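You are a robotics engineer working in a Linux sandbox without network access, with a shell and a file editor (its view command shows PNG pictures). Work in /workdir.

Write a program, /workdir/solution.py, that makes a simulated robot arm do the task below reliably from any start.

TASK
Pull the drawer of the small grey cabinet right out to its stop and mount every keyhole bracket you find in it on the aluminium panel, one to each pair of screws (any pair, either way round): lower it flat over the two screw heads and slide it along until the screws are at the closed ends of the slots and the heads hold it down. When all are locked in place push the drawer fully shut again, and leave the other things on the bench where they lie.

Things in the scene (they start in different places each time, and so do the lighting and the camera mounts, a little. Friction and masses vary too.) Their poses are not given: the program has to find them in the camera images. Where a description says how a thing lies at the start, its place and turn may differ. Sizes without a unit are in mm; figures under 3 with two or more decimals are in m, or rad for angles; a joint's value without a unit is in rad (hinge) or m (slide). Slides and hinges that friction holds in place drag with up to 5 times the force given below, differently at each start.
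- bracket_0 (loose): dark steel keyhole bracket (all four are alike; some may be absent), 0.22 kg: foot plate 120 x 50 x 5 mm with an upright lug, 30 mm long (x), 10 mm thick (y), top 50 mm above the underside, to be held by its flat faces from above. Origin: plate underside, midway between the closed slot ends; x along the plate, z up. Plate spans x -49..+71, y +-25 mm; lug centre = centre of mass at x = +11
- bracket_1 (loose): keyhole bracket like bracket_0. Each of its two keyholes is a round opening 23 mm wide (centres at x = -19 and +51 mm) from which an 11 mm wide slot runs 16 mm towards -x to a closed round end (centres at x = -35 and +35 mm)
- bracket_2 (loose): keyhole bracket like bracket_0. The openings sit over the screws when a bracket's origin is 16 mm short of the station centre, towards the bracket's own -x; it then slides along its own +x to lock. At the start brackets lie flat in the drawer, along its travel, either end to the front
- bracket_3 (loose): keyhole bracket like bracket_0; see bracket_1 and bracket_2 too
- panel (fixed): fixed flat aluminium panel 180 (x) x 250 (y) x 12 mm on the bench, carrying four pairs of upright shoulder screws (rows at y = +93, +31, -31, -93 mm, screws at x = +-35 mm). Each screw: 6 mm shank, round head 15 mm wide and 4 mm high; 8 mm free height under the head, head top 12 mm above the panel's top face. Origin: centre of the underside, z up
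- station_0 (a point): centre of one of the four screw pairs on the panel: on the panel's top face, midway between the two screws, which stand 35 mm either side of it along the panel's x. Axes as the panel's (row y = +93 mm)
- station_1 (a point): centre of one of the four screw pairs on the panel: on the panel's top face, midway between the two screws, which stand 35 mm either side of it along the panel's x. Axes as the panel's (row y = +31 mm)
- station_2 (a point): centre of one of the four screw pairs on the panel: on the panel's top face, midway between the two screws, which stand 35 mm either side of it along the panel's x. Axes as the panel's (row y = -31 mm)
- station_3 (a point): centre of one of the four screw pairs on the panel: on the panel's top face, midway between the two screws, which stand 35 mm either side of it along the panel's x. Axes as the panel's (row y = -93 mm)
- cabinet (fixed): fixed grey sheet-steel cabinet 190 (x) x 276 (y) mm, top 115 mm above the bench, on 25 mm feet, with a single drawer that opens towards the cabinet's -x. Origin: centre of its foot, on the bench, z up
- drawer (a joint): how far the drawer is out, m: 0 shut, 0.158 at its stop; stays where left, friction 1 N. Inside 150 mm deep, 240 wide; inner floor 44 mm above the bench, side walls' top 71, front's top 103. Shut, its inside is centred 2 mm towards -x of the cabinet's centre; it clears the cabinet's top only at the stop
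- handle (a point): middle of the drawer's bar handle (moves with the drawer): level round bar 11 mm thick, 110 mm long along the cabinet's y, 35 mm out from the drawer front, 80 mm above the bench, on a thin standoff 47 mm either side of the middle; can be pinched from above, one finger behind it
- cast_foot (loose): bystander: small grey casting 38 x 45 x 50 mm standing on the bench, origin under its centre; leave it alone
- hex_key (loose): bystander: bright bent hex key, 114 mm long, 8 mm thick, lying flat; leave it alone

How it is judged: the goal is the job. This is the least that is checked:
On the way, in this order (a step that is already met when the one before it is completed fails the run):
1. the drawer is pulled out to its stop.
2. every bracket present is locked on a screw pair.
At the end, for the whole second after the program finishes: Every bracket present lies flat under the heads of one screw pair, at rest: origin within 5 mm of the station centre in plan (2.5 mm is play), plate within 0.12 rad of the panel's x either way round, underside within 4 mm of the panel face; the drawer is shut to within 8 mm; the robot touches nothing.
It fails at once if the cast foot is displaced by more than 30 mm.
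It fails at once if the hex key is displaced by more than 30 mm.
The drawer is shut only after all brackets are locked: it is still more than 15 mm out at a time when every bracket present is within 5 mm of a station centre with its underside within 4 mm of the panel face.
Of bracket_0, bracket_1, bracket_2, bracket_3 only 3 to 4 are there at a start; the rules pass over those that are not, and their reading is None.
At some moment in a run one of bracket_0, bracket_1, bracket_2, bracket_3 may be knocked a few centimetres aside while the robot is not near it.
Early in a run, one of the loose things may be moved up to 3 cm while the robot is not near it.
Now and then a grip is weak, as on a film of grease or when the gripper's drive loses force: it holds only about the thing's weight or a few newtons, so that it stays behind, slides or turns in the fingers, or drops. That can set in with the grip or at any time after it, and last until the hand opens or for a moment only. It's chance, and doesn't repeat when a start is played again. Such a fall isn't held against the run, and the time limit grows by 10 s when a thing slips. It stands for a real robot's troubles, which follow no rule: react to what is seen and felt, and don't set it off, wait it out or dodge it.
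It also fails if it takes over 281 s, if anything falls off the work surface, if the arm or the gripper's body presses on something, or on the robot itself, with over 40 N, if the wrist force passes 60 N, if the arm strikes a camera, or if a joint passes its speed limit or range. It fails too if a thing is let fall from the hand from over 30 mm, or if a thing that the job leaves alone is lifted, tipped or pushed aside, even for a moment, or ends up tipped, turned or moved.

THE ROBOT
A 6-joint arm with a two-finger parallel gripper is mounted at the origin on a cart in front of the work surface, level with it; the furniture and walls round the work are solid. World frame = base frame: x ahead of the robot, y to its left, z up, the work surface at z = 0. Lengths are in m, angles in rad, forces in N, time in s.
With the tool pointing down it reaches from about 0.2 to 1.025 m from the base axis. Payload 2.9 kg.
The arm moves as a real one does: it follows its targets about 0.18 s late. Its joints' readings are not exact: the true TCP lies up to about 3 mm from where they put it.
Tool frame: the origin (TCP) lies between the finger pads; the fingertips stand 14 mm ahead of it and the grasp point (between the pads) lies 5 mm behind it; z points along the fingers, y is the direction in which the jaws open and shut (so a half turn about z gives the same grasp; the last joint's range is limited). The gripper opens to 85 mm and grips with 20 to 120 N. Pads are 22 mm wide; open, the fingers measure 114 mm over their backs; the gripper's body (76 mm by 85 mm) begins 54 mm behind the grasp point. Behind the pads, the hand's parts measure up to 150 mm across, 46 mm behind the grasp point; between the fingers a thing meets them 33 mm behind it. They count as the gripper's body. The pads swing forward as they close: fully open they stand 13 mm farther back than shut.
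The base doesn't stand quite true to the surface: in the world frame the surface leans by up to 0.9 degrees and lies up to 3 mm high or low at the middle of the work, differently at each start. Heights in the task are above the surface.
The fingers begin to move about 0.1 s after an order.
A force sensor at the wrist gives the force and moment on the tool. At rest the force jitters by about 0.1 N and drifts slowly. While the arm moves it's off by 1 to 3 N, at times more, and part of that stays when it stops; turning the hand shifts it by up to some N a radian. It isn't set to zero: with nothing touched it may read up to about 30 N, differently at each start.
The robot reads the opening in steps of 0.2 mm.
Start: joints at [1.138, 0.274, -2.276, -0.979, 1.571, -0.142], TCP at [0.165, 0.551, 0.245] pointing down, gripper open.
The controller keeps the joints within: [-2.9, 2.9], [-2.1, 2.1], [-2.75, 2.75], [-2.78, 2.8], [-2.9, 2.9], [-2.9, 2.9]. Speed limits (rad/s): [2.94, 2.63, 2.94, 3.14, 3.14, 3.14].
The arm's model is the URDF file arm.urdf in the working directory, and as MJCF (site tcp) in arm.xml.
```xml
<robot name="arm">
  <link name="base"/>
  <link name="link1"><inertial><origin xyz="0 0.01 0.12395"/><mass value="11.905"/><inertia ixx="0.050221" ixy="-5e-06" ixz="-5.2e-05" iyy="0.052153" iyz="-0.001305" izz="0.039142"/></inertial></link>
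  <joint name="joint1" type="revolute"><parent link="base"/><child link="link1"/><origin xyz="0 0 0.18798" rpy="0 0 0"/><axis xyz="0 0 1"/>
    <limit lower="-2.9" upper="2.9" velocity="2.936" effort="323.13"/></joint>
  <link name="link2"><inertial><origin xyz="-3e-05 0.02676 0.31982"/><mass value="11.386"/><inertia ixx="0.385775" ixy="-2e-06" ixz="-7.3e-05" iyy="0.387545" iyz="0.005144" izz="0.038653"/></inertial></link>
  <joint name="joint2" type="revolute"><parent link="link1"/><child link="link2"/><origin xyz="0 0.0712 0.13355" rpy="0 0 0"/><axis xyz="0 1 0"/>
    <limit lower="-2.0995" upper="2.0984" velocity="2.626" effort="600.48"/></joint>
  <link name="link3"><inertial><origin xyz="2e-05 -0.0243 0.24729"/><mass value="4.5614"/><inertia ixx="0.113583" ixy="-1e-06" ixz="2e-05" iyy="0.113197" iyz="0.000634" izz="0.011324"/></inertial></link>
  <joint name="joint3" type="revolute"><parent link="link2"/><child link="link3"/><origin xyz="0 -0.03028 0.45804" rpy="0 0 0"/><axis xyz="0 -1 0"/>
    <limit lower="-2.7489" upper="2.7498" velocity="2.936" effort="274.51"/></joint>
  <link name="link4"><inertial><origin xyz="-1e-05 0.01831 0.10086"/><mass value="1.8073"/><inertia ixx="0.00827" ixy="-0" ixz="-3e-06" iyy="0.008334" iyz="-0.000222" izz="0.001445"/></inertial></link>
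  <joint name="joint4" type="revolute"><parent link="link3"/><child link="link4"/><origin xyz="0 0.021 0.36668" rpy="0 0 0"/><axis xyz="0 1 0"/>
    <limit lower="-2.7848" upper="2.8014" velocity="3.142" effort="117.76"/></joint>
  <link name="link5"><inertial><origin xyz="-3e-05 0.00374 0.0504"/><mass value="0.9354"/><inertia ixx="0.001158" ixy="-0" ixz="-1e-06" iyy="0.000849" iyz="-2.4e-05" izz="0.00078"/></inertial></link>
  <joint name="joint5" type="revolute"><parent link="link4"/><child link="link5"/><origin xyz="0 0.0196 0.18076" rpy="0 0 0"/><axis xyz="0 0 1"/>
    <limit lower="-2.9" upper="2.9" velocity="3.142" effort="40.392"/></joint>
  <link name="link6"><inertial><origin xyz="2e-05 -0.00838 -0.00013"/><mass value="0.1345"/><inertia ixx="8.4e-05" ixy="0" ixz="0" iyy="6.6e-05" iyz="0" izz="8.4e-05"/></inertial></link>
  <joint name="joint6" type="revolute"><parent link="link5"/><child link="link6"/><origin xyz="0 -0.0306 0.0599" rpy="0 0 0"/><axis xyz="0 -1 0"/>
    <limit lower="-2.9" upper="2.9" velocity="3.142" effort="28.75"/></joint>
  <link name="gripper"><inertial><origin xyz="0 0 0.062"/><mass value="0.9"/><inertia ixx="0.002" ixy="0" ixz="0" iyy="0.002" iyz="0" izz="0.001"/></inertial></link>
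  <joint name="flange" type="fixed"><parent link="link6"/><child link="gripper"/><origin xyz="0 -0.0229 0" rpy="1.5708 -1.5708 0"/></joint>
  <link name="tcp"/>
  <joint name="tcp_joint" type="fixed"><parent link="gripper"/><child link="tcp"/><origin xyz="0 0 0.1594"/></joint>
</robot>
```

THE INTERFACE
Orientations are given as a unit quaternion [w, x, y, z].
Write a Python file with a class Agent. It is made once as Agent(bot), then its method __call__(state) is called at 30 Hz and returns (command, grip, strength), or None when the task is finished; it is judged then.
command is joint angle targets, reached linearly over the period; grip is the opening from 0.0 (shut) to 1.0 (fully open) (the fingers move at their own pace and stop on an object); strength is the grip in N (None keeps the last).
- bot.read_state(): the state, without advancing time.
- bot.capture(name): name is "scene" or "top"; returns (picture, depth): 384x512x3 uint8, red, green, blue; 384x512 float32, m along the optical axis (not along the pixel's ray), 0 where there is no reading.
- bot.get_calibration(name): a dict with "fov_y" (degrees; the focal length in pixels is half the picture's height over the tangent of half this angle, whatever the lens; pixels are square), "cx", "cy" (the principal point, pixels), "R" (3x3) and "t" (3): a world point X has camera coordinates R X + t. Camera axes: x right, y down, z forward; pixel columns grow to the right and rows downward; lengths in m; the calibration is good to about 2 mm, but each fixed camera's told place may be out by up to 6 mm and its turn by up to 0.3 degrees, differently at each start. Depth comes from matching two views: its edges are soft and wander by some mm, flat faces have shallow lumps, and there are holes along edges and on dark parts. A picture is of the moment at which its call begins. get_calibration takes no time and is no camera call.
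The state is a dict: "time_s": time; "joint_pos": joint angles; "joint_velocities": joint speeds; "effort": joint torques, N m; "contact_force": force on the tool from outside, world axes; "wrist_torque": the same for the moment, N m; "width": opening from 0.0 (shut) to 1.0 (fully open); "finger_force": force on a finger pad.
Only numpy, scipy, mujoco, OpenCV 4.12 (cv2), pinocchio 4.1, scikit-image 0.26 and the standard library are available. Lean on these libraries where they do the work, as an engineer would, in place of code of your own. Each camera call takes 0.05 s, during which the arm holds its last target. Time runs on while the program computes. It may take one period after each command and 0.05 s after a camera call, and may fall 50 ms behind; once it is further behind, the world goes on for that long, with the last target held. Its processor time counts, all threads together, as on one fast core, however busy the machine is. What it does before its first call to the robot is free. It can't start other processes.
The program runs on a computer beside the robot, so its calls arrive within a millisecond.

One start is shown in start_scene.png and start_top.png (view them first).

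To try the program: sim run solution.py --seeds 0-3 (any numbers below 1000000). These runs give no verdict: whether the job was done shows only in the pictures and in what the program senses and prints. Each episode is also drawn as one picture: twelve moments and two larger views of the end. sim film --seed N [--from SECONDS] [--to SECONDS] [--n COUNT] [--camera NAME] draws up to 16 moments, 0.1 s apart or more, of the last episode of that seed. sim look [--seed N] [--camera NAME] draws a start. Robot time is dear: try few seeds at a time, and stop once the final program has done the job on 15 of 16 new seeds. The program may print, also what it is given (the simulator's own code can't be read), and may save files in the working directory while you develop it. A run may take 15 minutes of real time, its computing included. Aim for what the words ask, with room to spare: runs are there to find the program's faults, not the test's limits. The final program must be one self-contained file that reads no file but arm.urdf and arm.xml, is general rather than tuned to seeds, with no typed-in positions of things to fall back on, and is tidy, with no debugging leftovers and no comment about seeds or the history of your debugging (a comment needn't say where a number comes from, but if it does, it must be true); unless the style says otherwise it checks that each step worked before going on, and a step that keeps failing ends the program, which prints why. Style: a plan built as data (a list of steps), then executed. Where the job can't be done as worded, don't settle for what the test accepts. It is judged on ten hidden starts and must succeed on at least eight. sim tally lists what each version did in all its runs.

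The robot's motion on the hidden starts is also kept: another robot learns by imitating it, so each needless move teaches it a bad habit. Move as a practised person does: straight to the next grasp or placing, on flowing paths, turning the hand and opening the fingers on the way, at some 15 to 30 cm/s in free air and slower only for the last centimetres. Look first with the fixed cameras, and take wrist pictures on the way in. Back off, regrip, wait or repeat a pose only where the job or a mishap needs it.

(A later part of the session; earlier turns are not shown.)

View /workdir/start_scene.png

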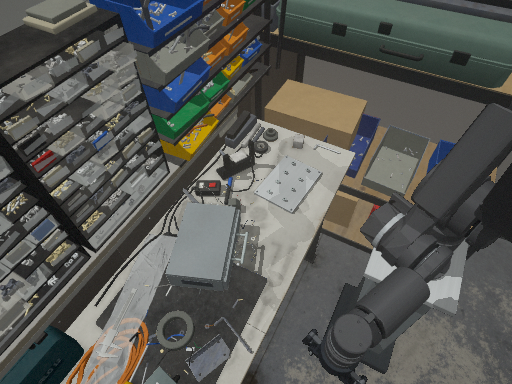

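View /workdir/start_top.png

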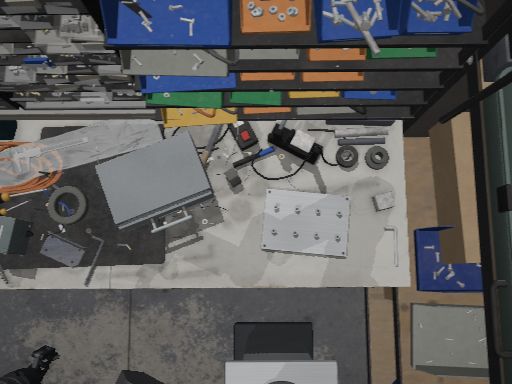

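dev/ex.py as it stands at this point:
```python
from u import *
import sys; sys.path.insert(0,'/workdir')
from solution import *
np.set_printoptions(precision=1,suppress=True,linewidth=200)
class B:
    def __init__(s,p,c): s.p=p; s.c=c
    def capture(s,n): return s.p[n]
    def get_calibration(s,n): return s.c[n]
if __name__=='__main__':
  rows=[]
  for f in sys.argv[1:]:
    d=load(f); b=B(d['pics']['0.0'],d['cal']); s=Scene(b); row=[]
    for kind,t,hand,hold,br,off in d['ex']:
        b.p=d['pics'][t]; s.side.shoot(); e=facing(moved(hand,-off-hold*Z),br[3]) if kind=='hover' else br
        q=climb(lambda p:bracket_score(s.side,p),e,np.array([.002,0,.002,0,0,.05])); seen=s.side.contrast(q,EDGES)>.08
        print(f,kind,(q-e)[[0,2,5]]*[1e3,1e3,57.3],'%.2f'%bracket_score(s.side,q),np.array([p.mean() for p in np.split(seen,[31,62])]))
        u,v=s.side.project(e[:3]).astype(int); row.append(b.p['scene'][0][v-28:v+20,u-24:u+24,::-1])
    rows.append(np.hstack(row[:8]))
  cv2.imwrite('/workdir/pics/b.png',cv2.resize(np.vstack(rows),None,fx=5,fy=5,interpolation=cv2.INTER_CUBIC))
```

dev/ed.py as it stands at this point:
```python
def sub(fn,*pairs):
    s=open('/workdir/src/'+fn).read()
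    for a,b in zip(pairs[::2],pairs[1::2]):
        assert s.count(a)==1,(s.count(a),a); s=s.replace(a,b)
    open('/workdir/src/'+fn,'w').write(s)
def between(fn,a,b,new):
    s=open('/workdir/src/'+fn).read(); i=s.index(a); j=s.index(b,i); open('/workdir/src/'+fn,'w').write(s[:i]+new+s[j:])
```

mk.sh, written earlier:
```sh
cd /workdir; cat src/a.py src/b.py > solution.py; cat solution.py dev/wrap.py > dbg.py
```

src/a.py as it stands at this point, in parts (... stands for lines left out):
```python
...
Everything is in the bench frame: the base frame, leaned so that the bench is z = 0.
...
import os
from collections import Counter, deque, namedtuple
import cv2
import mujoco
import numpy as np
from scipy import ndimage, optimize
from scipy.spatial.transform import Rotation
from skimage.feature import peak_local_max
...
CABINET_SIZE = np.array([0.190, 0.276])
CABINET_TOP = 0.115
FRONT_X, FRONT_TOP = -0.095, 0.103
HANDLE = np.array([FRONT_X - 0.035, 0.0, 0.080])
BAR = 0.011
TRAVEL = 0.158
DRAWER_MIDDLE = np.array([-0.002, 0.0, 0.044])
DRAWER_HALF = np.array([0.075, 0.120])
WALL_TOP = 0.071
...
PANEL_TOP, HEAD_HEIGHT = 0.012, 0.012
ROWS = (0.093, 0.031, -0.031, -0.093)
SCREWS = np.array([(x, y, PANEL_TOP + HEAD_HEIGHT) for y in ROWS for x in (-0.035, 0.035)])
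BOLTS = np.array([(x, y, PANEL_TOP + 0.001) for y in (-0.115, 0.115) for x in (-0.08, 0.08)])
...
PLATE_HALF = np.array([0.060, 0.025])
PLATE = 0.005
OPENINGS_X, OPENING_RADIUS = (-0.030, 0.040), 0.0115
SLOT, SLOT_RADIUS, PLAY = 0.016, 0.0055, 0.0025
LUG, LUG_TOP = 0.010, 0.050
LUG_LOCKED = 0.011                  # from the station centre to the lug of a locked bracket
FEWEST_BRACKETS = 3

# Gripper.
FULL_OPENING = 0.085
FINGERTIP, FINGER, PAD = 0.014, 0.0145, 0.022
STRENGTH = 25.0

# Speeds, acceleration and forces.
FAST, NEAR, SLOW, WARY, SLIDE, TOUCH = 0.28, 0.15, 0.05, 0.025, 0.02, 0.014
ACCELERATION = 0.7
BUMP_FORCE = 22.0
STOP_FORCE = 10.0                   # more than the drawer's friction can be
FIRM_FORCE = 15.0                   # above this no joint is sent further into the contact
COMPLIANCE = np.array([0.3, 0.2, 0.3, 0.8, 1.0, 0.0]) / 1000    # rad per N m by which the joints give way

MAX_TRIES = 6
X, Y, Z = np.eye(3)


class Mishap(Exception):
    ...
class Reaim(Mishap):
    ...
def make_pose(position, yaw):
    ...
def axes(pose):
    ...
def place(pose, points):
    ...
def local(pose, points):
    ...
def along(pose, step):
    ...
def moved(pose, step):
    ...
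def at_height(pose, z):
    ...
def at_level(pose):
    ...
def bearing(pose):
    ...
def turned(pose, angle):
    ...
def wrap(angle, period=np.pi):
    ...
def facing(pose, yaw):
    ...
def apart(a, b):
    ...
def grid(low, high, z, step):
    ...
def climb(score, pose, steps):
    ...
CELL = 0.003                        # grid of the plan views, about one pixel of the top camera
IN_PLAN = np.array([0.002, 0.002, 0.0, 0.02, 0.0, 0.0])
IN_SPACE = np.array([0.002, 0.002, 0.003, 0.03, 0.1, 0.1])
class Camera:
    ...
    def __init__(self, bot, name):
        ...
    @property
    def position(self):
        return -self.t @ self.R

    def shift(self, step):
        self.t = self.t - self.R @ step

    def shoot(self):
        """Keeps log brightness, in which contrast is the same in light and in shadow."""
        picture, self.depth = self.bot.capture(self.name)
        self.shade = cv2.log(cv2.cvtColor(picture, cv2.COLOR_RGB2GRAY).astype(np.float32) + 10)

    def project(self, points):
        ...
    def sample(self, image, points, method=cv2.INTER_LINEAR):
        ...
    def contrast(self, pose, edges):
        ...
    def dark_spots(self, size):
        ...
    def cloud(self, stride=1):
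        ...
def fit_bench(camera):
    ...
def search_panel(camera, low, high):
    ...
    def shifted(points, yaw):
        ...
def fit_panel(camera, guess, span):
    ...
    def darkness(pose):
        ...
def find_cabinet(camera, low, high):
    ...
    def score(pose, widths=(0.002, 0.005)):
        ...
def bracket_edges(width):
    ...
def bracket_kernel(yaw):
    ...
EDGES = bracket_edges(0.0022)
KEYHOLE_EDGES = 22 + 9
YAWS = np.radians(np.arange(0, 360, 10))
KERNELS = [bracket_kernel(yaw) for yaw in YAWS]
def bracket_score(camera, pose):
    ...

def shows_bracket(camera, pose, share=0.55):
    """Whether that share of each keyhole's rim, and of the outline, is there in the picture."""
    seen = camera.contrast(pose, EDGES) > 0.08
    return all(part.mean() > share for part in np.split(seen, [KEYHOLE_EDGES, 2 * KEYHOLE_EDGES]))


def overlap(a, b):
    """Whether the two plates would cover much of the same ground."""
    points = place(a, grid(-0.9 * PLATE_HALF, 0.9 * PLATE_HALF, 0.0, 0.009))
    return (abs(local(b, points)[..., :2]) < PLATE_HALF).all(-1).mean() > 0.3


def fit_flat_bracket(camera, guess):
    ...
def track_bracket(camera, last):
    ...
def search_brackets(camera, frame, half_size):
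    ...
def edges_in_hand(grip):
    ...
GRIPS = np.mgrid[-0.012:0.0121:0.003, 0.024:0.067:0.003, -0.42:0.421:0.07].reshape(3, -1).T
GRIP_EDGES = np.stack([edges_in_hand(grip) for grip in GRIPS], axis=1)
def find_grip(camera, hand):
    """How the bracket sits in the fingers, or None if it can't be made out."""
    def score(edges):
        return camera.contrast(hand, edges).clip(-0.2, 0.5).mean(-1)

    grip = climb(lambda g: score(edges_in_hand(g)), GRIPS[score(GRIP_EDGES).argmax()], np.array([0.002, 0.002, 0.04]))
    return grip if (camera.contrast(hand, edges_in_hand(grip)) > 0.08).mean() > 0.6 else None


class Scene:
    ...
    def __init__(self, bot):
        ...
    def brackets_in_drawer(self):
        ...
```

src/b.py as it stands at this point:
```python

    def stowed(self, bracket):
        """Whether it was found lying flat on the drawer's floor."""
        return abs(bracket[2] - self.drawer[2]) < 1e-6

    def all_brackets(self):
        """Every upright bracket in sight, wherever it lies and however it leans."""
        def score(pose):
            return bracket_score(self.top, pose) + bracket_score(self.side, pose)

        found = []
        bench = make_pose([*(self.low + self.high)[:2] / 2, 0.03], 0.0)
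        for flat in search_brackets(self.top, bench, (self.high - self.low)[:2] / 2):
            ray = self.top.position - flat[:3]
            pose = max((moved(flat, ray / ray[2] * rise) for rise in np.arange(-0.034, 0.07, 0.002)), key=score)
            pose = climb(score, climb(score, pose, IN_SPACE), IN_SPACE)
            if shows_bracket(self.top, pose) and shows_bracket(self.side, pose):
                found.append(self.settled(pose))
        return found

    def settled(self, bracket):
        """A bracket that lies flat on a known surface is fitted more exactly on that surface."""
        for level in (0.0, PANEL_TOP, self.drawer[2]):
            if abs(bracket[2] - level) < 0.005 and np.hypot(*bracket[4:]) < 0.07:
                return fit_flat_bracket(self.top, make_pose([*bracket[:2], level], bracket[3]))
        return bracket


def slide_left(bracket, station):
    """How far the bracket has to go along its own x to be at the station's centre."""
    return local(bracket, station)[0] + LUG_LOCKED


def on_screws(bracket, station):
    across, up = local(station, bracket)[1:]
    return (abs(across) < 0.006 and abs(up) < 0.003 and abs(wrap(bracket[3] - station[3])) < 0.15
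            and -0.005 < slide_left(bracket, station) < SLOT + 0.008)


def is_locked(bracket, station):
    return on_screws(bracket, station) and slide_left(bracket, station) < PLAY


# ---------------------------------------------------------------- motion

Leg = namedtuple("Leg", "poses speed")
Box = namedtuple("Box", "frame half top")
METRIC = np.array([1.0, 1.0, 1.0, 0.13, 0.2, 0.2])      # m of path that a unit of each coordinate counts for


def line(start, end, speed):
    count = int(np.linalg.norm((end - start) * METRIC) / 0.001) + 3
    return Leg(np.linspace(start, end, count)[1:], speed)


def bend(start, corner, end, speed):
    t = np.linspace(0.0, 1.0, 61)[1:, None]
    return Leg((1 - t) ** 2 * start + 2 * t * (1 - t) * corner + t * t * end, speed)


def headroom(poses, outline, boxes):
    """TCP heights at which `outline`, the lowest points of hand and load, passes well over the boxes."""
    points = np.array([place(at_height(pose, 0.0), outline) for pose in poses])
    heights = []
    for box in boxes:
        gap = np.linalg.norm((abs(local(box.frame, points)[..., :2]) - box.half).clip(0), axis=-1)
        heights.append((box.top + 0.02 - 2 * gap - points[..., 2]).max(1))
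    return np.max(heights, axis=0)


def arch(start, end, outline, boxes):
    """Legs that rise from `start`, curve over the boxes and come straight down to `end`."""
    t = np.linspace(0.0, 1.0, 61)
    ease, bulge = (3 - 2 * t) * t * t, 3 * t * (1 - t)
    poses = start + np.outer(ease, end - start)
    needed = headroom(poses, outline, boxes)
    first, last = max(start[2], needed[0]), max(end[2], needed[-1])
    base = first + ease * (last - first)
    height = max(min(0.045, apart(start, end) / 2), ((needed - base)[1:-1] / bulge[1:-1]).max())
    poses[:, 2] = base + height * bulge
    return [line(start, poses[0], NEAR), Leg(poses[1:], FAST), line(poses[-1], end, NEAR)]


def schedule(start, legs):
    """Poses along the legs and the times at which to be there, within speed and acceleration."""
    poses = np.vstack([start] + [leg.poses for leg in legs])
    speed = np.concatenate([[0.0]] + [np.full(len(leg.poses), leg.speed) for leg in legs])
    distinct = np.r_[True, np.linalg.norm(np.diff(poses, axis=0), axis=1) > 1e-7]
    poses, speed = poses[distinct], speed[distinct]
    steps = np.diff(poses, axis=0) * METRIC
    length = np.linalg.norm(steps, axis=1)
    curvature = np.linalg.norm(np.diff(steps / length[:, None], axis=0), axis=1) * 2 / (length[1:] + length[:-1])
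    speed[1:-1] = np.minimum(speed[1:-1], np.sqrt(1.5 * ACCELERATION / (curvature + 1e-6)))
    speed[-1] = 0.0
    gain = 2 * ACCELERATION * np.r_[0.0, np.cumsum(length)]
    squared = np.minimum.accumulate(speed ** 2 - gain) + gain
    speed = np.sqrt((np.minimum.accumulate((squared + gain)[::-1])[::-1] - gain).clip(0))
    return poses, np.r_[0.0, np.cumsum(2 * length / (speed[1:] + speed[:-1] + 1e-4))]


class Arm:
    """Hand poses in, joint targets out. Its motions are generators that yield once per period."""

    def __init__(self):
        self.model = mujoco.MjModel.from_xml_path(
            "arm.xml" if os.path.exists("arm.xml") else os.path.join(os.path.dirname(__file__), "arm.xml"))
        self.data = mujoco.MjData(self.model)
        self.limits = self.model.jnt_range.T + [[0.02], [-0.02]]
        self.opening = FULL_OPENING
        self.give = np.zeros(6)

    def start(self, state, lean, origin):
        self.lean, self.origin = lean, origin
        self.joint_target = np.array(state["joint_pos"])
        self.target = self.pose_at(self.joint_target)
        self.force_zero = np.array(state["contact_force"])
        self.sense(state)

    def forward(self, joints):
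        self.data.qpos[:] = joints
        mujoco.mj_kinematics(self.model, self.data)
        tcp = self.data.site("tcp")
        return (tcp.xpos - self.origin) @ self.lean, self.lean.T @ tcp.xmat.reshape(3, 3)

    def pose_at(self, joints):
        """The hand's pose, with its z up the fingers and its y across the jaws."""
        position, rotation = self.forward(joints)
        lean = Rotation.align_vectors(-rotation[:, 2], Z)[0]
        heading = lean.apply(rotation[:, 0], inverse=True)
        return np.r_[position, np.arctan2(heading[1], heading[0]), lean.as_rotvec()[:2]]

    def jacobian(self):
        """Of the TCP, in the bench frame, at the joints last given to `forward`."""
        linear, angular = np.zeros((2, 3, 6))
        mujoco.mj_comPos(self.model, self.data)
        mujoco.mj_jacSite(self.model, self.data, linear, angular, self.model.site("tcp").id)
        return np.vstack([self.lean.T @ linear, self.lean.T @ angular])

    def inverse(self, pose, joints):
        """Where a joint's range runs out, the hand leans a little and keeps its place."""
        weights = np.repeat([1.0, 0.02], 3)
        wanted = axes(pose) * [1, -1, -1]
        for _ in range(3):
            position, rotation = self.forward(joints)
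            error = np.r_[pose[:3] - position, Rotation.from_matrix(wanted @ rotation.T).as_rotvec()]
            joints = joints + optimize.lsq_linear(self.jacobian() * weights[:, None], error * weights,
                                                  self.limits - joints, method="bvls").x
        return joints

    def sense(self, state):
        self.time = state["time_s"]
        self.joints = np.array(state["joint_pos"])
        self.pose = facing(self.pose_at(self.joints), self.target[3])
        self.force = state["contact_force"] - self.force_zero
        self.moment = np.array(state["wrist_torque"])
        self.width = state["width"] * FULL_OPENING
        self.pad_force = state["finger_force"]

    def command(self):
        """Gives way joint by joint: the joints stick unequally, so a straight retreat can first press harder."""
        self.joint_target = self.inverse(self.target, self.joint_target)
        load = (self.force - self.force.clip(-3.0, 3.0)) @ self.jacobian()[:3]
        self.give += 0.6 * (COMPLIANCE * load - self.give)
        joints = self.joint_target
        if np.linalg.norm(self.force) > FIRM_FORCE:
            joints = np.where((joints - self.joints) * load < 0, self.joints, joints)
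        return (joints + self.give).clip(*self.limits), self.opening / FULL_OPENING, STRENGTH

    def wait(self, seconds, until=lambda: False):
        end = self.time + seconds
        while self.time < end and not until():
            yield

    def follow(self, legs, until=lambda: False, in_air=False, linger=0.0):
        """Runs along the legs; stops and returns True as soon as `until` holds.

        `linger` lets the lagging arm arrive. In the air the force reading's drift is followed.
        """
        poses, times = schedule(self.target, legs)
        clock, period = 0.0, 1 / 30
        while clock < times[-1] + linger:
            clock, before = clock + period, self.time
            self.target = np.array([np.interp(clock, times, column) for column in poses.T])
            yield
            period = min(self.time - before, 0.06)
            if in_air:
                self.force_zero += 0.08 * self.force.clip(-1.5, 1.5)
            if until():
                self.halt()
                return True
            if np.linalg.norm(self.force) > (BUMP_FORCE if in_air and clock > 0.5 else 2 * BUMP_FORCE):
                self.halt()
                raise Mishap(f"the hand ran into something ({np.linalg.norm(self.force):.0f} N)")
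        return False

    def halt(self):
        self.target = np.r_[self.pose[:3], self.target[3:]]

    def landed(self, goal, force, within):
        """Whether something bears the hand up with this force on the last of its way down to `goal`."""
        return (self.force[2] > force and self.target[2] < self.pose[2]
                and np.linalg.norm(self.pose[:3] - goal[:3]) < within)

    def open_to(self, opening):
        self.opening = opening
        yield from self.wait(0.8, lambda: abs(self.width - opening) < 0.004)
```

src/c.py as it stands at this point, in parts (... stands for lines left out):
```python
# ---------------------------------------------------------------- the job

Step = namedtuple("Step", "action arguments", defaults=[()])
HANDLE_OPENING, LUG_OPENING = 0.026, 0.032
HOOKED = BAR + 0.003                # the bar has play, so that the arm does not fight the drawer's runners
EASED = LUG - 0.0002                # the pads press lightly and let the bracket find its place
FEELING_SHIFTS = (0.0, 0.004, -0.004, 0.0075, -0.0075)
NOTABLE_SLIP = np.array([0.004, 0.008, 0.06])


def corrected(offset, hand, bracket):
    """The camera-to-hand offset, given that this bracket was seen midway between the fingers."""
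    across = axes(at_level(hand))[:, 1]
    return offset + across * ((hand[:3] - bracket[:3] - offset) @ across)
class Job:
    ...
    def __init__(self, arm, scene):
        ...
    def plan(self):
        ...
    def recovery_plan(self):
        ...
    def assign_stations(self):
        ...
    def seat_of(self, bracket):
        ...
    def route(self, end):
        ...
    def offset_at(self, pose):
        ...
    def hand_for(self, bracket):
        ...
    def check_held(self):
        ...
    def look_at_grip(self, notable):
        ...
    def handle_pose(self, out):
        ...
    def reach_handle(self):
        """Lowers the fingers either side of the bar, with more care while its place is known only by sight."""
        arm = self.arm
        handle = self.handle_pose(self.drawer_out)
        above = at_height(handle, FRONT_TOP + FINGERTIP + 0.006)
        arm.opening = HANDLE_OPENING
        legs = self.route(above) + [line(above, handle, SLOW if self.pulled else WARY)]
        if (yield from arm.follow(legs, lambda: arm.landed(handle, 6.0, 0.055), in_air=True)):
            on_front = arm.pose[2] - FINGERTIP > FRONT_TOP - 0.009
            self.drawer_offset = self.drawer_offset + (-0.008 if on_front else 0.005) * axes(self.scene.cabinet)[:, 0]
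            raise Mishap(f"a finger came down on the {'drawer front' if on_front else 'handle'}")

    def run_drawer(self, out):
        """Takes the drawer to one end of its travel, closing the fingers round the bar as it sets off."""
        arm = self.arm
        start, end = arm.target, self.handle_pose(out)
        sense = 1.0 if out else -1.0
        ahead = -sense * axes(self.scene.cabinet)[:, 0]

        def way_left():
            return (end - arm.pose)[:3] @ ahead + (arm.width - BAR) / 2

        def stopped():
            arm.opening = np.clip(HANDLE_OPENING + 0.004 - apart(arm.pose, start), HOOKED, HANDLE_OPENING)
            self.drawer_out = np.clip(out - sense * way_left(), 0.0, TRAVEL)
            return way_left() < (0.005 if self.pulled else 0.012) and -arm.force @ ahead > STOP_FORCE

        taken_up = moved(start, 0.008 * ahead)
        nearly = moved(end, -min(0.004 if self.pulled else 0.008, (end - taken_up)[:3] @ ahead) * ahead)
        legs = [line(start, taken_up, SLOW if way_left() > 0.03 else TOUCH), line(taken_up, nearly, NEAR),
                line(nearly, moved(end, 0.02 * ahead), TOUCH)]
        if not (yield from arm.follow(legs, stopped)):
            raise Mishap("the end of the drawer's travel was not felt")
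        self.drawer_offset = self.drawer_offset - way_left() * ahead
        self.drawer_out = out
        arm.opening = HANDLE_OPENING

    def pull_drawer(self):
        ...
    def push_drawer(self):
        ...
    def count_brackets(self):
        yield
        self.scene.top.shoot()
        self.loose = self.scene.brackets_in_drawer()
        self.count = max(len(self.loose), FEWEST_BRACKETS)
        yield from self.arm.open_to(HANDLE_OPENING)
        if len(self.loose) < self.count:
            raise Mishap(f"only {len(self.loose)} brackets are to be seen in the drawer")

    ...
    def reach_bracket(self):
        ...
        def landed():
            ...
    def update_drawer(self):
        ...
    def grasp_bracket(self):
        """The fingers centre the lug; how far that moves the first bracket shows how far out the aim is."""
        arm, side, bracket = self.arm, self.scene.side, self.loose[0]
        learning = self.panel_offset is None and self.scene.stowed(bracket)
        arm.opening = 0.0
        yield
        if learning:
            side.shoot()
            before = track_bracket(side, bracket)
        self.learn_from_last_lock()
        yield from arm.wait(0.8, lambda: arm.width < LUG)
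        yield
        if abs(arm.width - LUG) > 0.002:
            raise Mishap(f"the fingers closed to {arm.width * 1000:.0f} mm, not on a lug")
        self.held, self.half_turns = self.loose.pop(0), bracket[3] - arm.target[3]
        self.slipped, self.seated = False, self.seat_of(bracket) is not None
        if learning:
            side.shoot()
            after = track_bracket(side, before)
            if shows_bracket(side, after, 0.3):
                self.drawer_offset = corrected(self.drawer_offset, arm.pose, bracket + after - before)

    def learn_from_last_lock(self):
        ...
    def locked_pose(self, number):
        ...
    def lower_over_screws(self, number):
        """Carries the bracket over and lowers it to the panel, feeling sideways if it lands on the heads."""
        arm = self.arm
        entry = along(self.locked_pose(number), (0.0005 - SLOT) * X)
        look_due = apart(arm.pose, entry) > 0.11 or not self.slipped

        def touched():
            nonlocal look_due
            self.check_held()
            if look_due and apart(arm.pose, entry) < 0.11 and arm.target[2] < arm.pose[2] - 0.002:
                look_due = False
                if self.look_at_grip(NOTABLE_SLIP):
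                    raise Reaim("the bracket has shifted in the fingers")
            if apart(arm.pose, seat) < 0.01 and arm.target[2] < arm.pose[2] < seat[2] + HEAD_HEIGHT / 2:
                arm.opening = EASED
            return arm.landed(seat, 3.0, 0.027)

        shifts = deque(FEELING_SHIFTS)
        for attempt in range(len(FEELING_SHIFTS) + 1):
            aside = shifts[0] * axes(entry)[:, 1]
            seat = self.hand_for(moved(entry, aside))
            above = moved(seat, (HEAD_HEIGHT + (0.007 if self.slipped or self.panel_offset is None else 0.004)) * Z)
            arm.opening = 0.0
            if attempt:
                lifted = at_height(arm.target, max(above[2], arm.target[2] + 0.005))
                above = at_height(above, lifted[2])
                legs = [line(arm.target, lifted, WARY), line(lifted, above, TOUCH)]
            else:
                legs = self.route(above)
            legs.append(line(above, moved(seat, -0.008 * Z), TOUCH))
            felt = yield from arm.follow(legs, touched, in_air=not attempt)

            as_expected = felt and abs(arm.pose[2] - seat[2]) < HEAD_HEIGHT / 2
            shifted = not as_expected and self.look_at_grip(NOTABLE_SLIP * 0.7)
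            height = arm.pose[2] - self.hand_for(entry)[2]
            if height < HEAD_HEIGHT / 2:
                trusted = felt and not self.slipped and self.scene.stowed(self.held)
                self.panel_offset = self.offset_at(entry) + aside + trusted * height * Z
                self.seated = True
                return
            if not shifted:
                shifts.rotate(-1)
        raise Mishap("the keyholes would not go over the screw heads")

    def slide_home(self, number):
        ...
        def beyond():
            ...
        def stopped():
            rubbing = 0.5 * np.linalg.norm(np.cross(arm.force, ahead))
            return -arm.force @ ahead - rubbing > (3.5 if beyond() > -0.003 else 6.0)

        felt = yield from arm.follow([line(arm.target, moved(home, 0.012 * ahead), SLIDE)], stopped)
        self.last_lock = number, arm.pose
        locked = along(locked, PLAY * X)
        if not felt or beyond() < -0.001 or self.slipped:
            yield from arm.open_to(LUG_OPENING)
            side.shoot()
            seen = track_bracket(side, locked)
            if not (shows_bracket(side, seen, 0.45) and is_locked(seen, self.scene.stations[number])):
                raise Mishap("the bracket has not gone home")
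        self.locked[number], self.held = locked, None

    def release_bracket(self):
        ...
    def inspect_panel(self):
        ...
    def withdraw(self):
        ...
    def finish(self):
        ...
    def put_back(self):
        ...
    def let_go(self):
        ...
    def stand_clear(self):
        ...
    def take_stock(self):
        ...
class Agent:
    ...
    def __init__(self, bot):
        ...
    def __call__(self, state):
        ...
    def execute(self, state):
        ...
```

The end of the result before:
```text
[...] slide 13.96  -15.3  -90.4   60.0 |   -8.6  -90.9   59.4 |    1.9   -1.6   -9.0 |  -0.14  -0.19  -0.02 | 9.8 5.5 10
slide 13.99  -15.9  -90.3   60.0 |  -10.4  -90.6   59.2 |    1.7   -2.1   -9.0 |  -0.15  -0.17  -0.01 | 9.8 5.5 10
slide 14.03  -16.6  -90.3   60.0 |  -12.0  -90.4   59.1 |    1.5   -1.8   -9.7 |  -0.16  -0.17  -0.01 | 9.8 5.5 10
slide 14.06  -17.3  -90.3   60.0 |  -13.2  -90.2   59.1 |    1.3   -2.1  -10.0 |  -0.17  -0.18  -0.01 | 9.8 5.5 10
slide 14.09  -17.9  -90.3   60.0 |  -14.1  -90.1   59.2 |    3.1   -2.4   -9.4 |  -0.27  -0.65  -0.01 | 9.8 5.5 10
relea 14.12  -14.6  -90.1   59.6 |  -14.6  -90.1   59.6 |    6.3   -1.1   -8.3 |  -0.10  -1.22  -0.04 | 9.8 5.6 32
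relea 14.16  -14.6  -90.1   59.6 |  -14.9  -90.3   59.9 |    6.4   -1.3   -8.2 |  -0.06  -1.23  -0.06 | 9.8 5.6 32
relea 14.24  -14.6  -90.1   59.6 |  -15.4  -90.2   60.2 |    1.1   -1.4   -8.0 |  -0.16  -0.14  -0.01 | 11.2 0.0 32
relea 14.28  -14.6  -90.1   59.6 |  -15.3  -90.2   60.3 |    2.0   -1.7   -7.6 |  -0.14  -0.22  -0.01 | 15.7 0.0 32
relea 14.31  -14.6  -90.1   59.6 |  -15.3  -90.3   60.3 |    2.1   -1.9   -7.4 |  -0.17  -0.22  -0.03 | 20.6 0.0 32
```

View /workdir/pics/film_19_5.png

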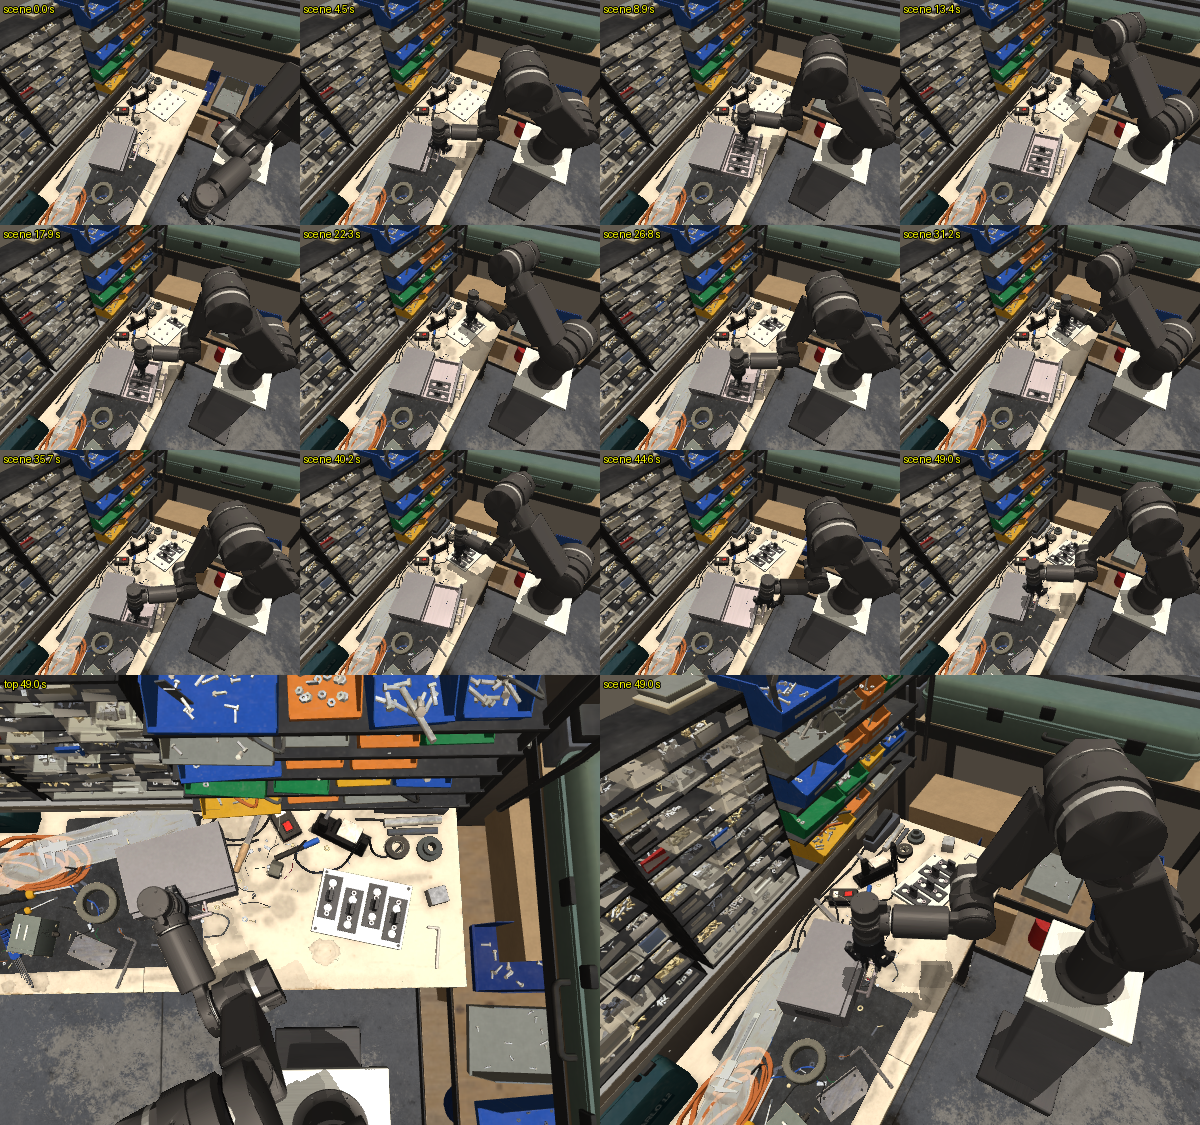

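```bash
cd /workdir/dev; python3 - <<'E'
from ex import *
d=load('r19027'); b=B(d['pics']['0.0'],d['cal']); s=Scene(b); print({k:list(v) for k,v in d['pics'].items()}); row=[]
for k,n in [(k,n) for k in d['pics'] for t,n in((19.9,2),(29.7,1),(41.3,0)) if abs(float(k)-t)<.15 and 'scene' in d['pics'][k]]:
    b.p=d['pics'][k]; s.side.shoot(); st=s.stations[n]; e=along(turned(st,np.pi*(n!=1)),.0135*X); q=track_bracket(s.side,e); seen=s.side.contrast(q,EDGES)>.08
    print(k,local(e,q)*1e3,q[3]-e[3],np.array([p.mean() for p in np.split(seen,[31,62])])*100,is_locked(q,st))
    u,v=s.side.project(e[:3]).astype(int); row.append(b.p['scene'][0][v-28:v+20,u-24:u+24,::-1])
cv2.imwrite('/workdir/pics/b.png',cv2.resize(np.hstack(row),None,fx=8,fy=8,interpolation=cv2.INTER_CUBIC))
E
```

View /workdir/pics/b.png

```text
{'0.0': ['top', 'scene'], '5.9': ['top'], '8.5': ['scene'], '8.8': ['scene'], '11.4': ['top', 'scene'], '16.6': ['scene'], '19.0': ['scene'], '23.9': ['top'], '26.0': ['scene'], '28.2': ['scene'], '29.8': ['scene'], '32.1': ['top', 'scene'], '37.8': ['scene'], '40.1': ['scene'], '41.4': ['scene'], '43.6': ['top', 'scene'], '46.6': ['top'], '49.6': ['top']}
29.8 [-1.9  1.2  0. ] 0.028009240731913035 [80.6 22.6 81.8] True
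41.4 [ 0.4 -1.   0. ] 0.002612820430384133 [ 6.5 93.5 84.1] True
```

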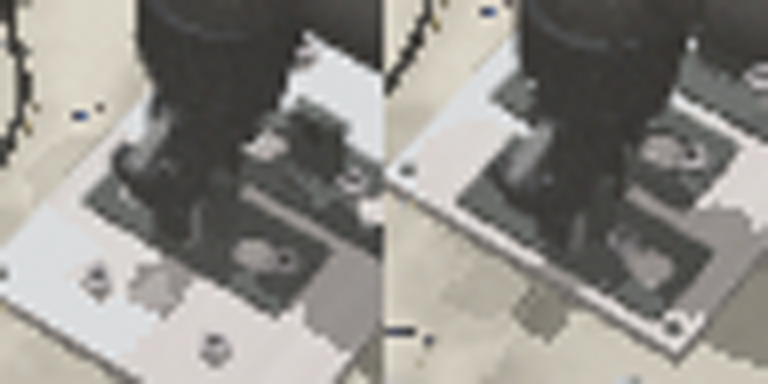

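```bash
cd /workdir/dev; python3 - <<'E'
from ed import *
sub('a.py',"FIRM_FORCE = 15.0                   # above this no joint is sent further into the contact\n","",
"FAST, NEAR, SLOW, WARY, SLIDE, TOUCH = 0.28, 0.15, 0.05, 0.025, 0.02, 0.014","FAST, NEAR, SLOW, WARY = 0.28, 0.15, 0.05, 0.025\nDRAW, SLIDE, TOUCH, CREEP = 0.125, 0.02, 0.014, 0.006",
"STOP_FORCE = 10.0 ","STOP_FORCE = 9.0  ",
"def overlap(",'''def half_shows_bracket(camera, pose, edges=EDGES):
    """The looser test for a bracket that the fingers partly hide."""
    return (camera.contrast(pose, edges) > 0.08).mean() > 0.52


def overlap(''',"(camera.contrast(hand, edges_in_hand(grip)) > 0.08).mean() > 0.6","half_shows_bracket(camera, hand, edges_in_hand(grip))",
'''    def shoot(self):''','''    def align(self, points, pixels):
        """Moves the camera, by no more than needed, so that it sees these points at these pixels."""
        rotation, translation = self.R, self.t

        def misfit(change):
            turn = Rotation.from_rotvec(0.005 * change[:3]).as_matrix()
            self.R, self.t = turn @ rotation, turn @ translation + 0.006 * change[3:]
            return np.r_[(self.project(points) - pixels).ravel() / 0.3, change]

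        misfit(optimize.least_squares(misfit, np.zeros(6)).x)

    def shoot(self):''')
sub('b.py','''        joints = self.joint_target
        if np.linalg.norm(self.force) > FIRM_FORCE:
            joints = np.where((joints - self.joints) * load < 0, self.joints, joints)
        return (joints + self.give)''','''        return (self.joint_target + self.give)''',
"    def stowed(",'''    def align_cameras(self, brackets):
        """Makes the side camera agree with the top one on these brackets as well as on the panel."""
        ends = np.outer(OPENINGS_X, X)
        marks = place(self.panel, np.vstack([SCREWS, BOLTS]))
        pairs = [(marks, marks)]
        for bracket in brackets:
            seen = track_bracket(self.side, bracket)
            if shows_bracket(self.side, seen):
                pairs.append((place(bracket, ends), place(seen, ends)))
        points, seen = map(np.vstack, zip(*pairs))
        self.side.align(points, self.side.project(seen))

    def stowed(''',"abs(bracket[2] - level) < 0.005 and np.hypot(*bracket[4:]) < 0.07","abs(bracket[2] - level) < 0.006 and np.hypot(*bracket[4:]) < 0.08")
sub('c.py',"shows_bracket(side, after, 0.3)","half_shows_bracket(side, after)","shows_bracket(side, seen, 0.45)","half_shows_bracket(side, seen)",
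'''        self.loose = self.scene.brackets_in_drawer()
''','''        self.loose = self.scene.brackets_in_drawer()
        self.scene.side.shoot()
        self.scene.align_cameras(self.loose)
''',
'''        nearly = moved(end, -min(0.004 if self.pulled else 0.008, (end - taken_up)[:3] @ ahead) * ahead)''',
'''        nearly = moved(end, -min(doubt, (end - taken_up)[:3] @ ahead) * ahead)''',"moved(end, 0.02 * ahead), TOUCH)]","moved(end, (doubt + 0.012) * ahead), last_speed)]",
"way_left() < (0.005 if self.pulled else 0.012)","way_left() < doubt + 0.003",
'''        ahead = -sense * axes(self.scene.cabinet)[:, 0]
''','''        ahead = -sense * axes(self.scene.cabinet)[:, 0]
        # The shut end is the harder of the two, but by then the handle's place has been felt.
        doubt, last_speed = (0.008, TOUCH) if out else (0.002, CREEP)
''',"arm.landed(handle, 6.0, 0.055), in_air=True","arm.landed(handle, 6.0, 0.055), in_air=True, linger=0.1",
"FEELING_SHIFTS = (0.0, 0.004, -0.004, 0.0075, -0.0075)","FEELING_SHIFTS = 0.001 * np.array([(0, 0), (2, 4), (2, -4), (-4, 0), (5, 0), (-2, 6), (-2, -6)])",
"aside = shifts[0] * axes(entry)[:, 1]","aside = axes(self.scene.panel)[:, :2] @ shifts[0]","self.look_at_grip(NOTABLE_SLIP * 0.7)","self.look_at_grip(NOTABLE_SLIP * [1.0, 0.7, 1.0])",
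"NOTABLE_SLIP = np.array([0.004, 0.008, 0.06])","NOTABLE_SLIP = np.array([0.0045, 0.008, 0.06])",
'''                raise Mishap("the bracket has not gone home")
''','''                raise Mishap("the bracket has not gone home")
        elif self.scene.stowed(self.held):
            self.panel_offset = self.panel_offset + 0.7 * np.clip(beyond() - PLAY, -0.003, 0.003) * ahead
''')
E
cd ..; sh dev/mk.sh; sim run dbg.py --seeds 4-7
```

```text
seed 4: stopped at 38.35 s: the force at the wrist passed 60 N (38.35 s, 0.32 s of it while the program computed)
  peaks (forces smoothed over 0.04 s; joint_speed as a share of its limit): {'wrist_N': 65.46, 'joint_speed': 0.56}
  printed:
      [6.0 pull_drawer] doff [2.5 0.5 0. ] poff None w 14.0
      [6.2 count_brackets] locked [] loose [[546, 255, 44, 190, 0, 0], [536, 312, 44, 12, 0, 0], [518, 366, 44, 192, 0, 0]]
      [8.9 grasp_bracket] doff [2.1 2.9 0. ] poff None w 9.5
         grip [-0.5  1.   0.8]
      [12.5 lower_over_screws] poff [2.1 2.9 1.2] h 1.2
      [13.5 slide_home] end [-0.7 -1.7 45.8]
      [17.0 grasp_bracket] doff [2.1 2.9 0. ] poff [3.6 1.8 1.2] w 9.5
         grip [-1.6 -2.  -0.6]
      [20.6 lower_over_screws] poff [3.6 1.8 0.9] h 0.9
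      [21.6 slide_home] end [-0.1  0.1 37.3]
      [25.2 grasp_bracket] doff [2.1 2.9 0. ] poff [3.5 2.1 0.9] w 9.5
         grip [ 0.9 -0.9  1.2]
      [28.6 lower_over_screws] poff [3.5 2.1 0.6] h 0.6
      [29.7 slide_home] end [-0.5  2.  38.3]
      [33.5 push_drawer] doff [2.1 2.9 0. ]
    33.5 s, push_drawer: the hand ran into something (46 N).
    33.5 s, stand_clear: the hand ran into something (44 N).
      [35.7 take_stock] locked [0, 2, 1] loose []
    38.3 s, reach_handle: a finger came down on the handle.
    38.3 s, stand_clear: the hand ran into something (72 N).
      r19027 {'count_brackets': 23, 'slide_home': 22, 'release_bracket': 20, 'push_drawer': 43, 'stand_clear': 71} q3min -2.607
seed 5: ran (48.4 s, 0.12 s of it while the program computed)
  peaks (forces smoothed over 0.04 s; joint_speed as a share of its limit): {'wrist_N': 38.03, 'joint_speed': 0.48}
  printed:
      [6.3 pull_drawer] doff [-2.5 -0.6  0. ] poff None w 14.0
      [6.5 count_brackets] locked [] loose [[549, 263, 44, 192, 0, 0], [532, 319, 44, 12, 0, 0], [518, 378, 44, 196, 0, 0], [499, 432, 44, 13, 0, 0]]
      [9.2 grasp_bracket] doff [-3.4  3.5  0. ] poff None w 9.3
         grip [0.  2.  1.1]
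      [13.2 lower_over_screws] poff [-3.4  3.5  1.8] h 1.8
      [14.2 slide_home] end [-1.3 -0.  45.1]
      [18.2 grasp_bracket] doff [-3.4  3.5  0. ] poff [-1.7  1.7  1.8] w 9.5
         grip [-1.2 -1.9 -0.6]
      [22.1 lower_over_screws] poff [-1.7  1.7  1.4] h 1.4
      [23.2 slide_home] end [ 0.2 -2.  37.3]
      [27.4 grasp_bracket] doff [-3.4  3.5  0. ] poff [-1.3  1.4  1.4] w 9.5
         grip [ 0.2 -2.4  0.8]
      [31.3 lower_over_screws] poff [-1.3  1.4  1. ] h 1.0
      [32.4 slide_home] end [-0.3  0.1 38.1]
      [36.4 grasp_bracket] doff [-3.4  3.5  0. ] poff [-0.3  2.1  1. ] w 9.3
         grip [-1.8 -1.3 -1.8]
         grip [-1.3 14.7 -0.1]
      [39.2 lower_over_screws] poff [-0.3  2.1  1. ] h 1.6
      [40.6 slide_home] end [ 1.8  0.1 62.4]
      [46.1 push_drawer] doff [-2.9  3.7  0. ]
      [47.1 inspect_panel]  3:[ 1.7 -1.3] -0deg q0.92 2:[ 0.4 -1.8] 0deg q0.95 1:[1.8 1.1] -0deg q0.91 0:[ 0.4 -0.2] -0deg q0.97
    Done: 4 brackets locked and the drawer shut.
      r3803 {'count_brackets': 24, 'slide_home': 25, 'release_bracket': 24, 'push_drawer': 40} q3min -2.569
seed 6: stopped at 7.26 s: the force at the wrist passed 60 N (7.26 s, 0.1 s of it while the program computed)
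  peaks (forces smoothed over 0.04 s; joint_speed as a share of its limit): {'wrist_N': 61.28, 'joint_speed': 0.26}
  printed:
    4.1 s, reach_handle: a finger came down on the handle.
    5.9 s, reach_handle: a finger came down on the handle.
    7.2 s, reach_handle: a finger came down on the drawer front.
    7.2 s, reach_handle: the hand ran into something (49 N).
    7.2 s, reach_handle: the hand ran into something (68 N).
      r83080 {'reach_handle': 68} q3min -2.340
seed 7: ran (53.36 s, 0.29 s of it while the program computed)
  peaks (forces smoothed over 0.04 s; joint_speed as a share of its limit): {'wrist_N': 42.91, 'joint_speed': 0.47}
  printed:
      [5.9 pull_drawer] doff [2.1 0.5 0. ] poff None w 14.0
      [6.1 count_brackets] locked [] loose [[534, 271, 44, 192, 0, 0], [528, 333, 44, 16, 0, 0], [506, 385, 44, 194, 0, 0], [498, 443, 44, 13, 0, 0]]
      [8.8 grasp_bracket] doff [2. 1. 0.] poff None w 9.3
         grip [1.8 1.4 1.2]
      [12.6 lower_over_screws] poff [2.  1.  1.7] h 1.7
      [13.8 slide_home] end [ 0.1 -1.2 45.2]
      [17.5 grasp_bracket] doff [2. 1. 0.] poff [1.9 0.7 1.7] w 9.5
         grip [-1.3 -0.8 -1.3]
      [21.3 lower_over_screws] poff [1.9 0.7 1.6] h 1.6
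      [22.6 slide_home] end [ 0.3 -1.9 36.1]
      [26.3 grasp_bracket] doff [2. 1. 0.] poff [2.8 0.4 1.6] w 9.5
         grip [ 0.8 -2.   0.8]
      [29.9 lower_over_screws] poff [2.8 0.4 1.3] h 1.3
      [31.1 slide_home] end [ 0.1  0.4 41.4]
      [34.7 grasp_bracket] doff [2. 1. 0.] poff [2.4 0.5 1.3] w 9.3
      [35.2 lower_over_screws] poff [2.4 0.5 1.3] h 58.6
    35.2 s, lower_over_screws: the bracket has slipped out of the fingers.
      [37.5 take_stock] locked [3, 1, 2] loose [[497, 443, 44, 13, 0, 0]]
      [40.8 grasp_bracket] doff [2. 1. 0.] poff [2.4 0.5 1.3] w 9.3
         grip [-0.7 -1.7 -0.3]
      [44.5 lower_over_screws] poff [2.4 0.5 1.5] h 1.5
      [45.5 slide_home] end [-0.3 -0.2 45.9]
      [51.1 push_drawer] doff [2.5 1.1 0. ]
      [52.0 inspect_panel]  3:[ 1.4 -1.2] 0deg q0.92 1:[1.5 0.7] 0deg q0.90 2:[ 0.9 -1.5] 0deg q0.92 0:[0.3 0.1] -0deg q0.97
    Done: 4 brackets locked and the drawer shut.
      r65208 {'count_brackets': 20, 'slide_home': 22, 'release_bracket': 15, 'push_drawer': 43} q3min -2.615
seed 4 drawn, picture: /workdir/pics/film_23_4.png
seed 5 drawn, picture: /workdir/pics/film_23_5.png
seed 6 drawn, picture: /workdir/pics/film_23_6.png
seed 7 drawn, picture: /workdir/pics/film_23_7.png
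4 run
```

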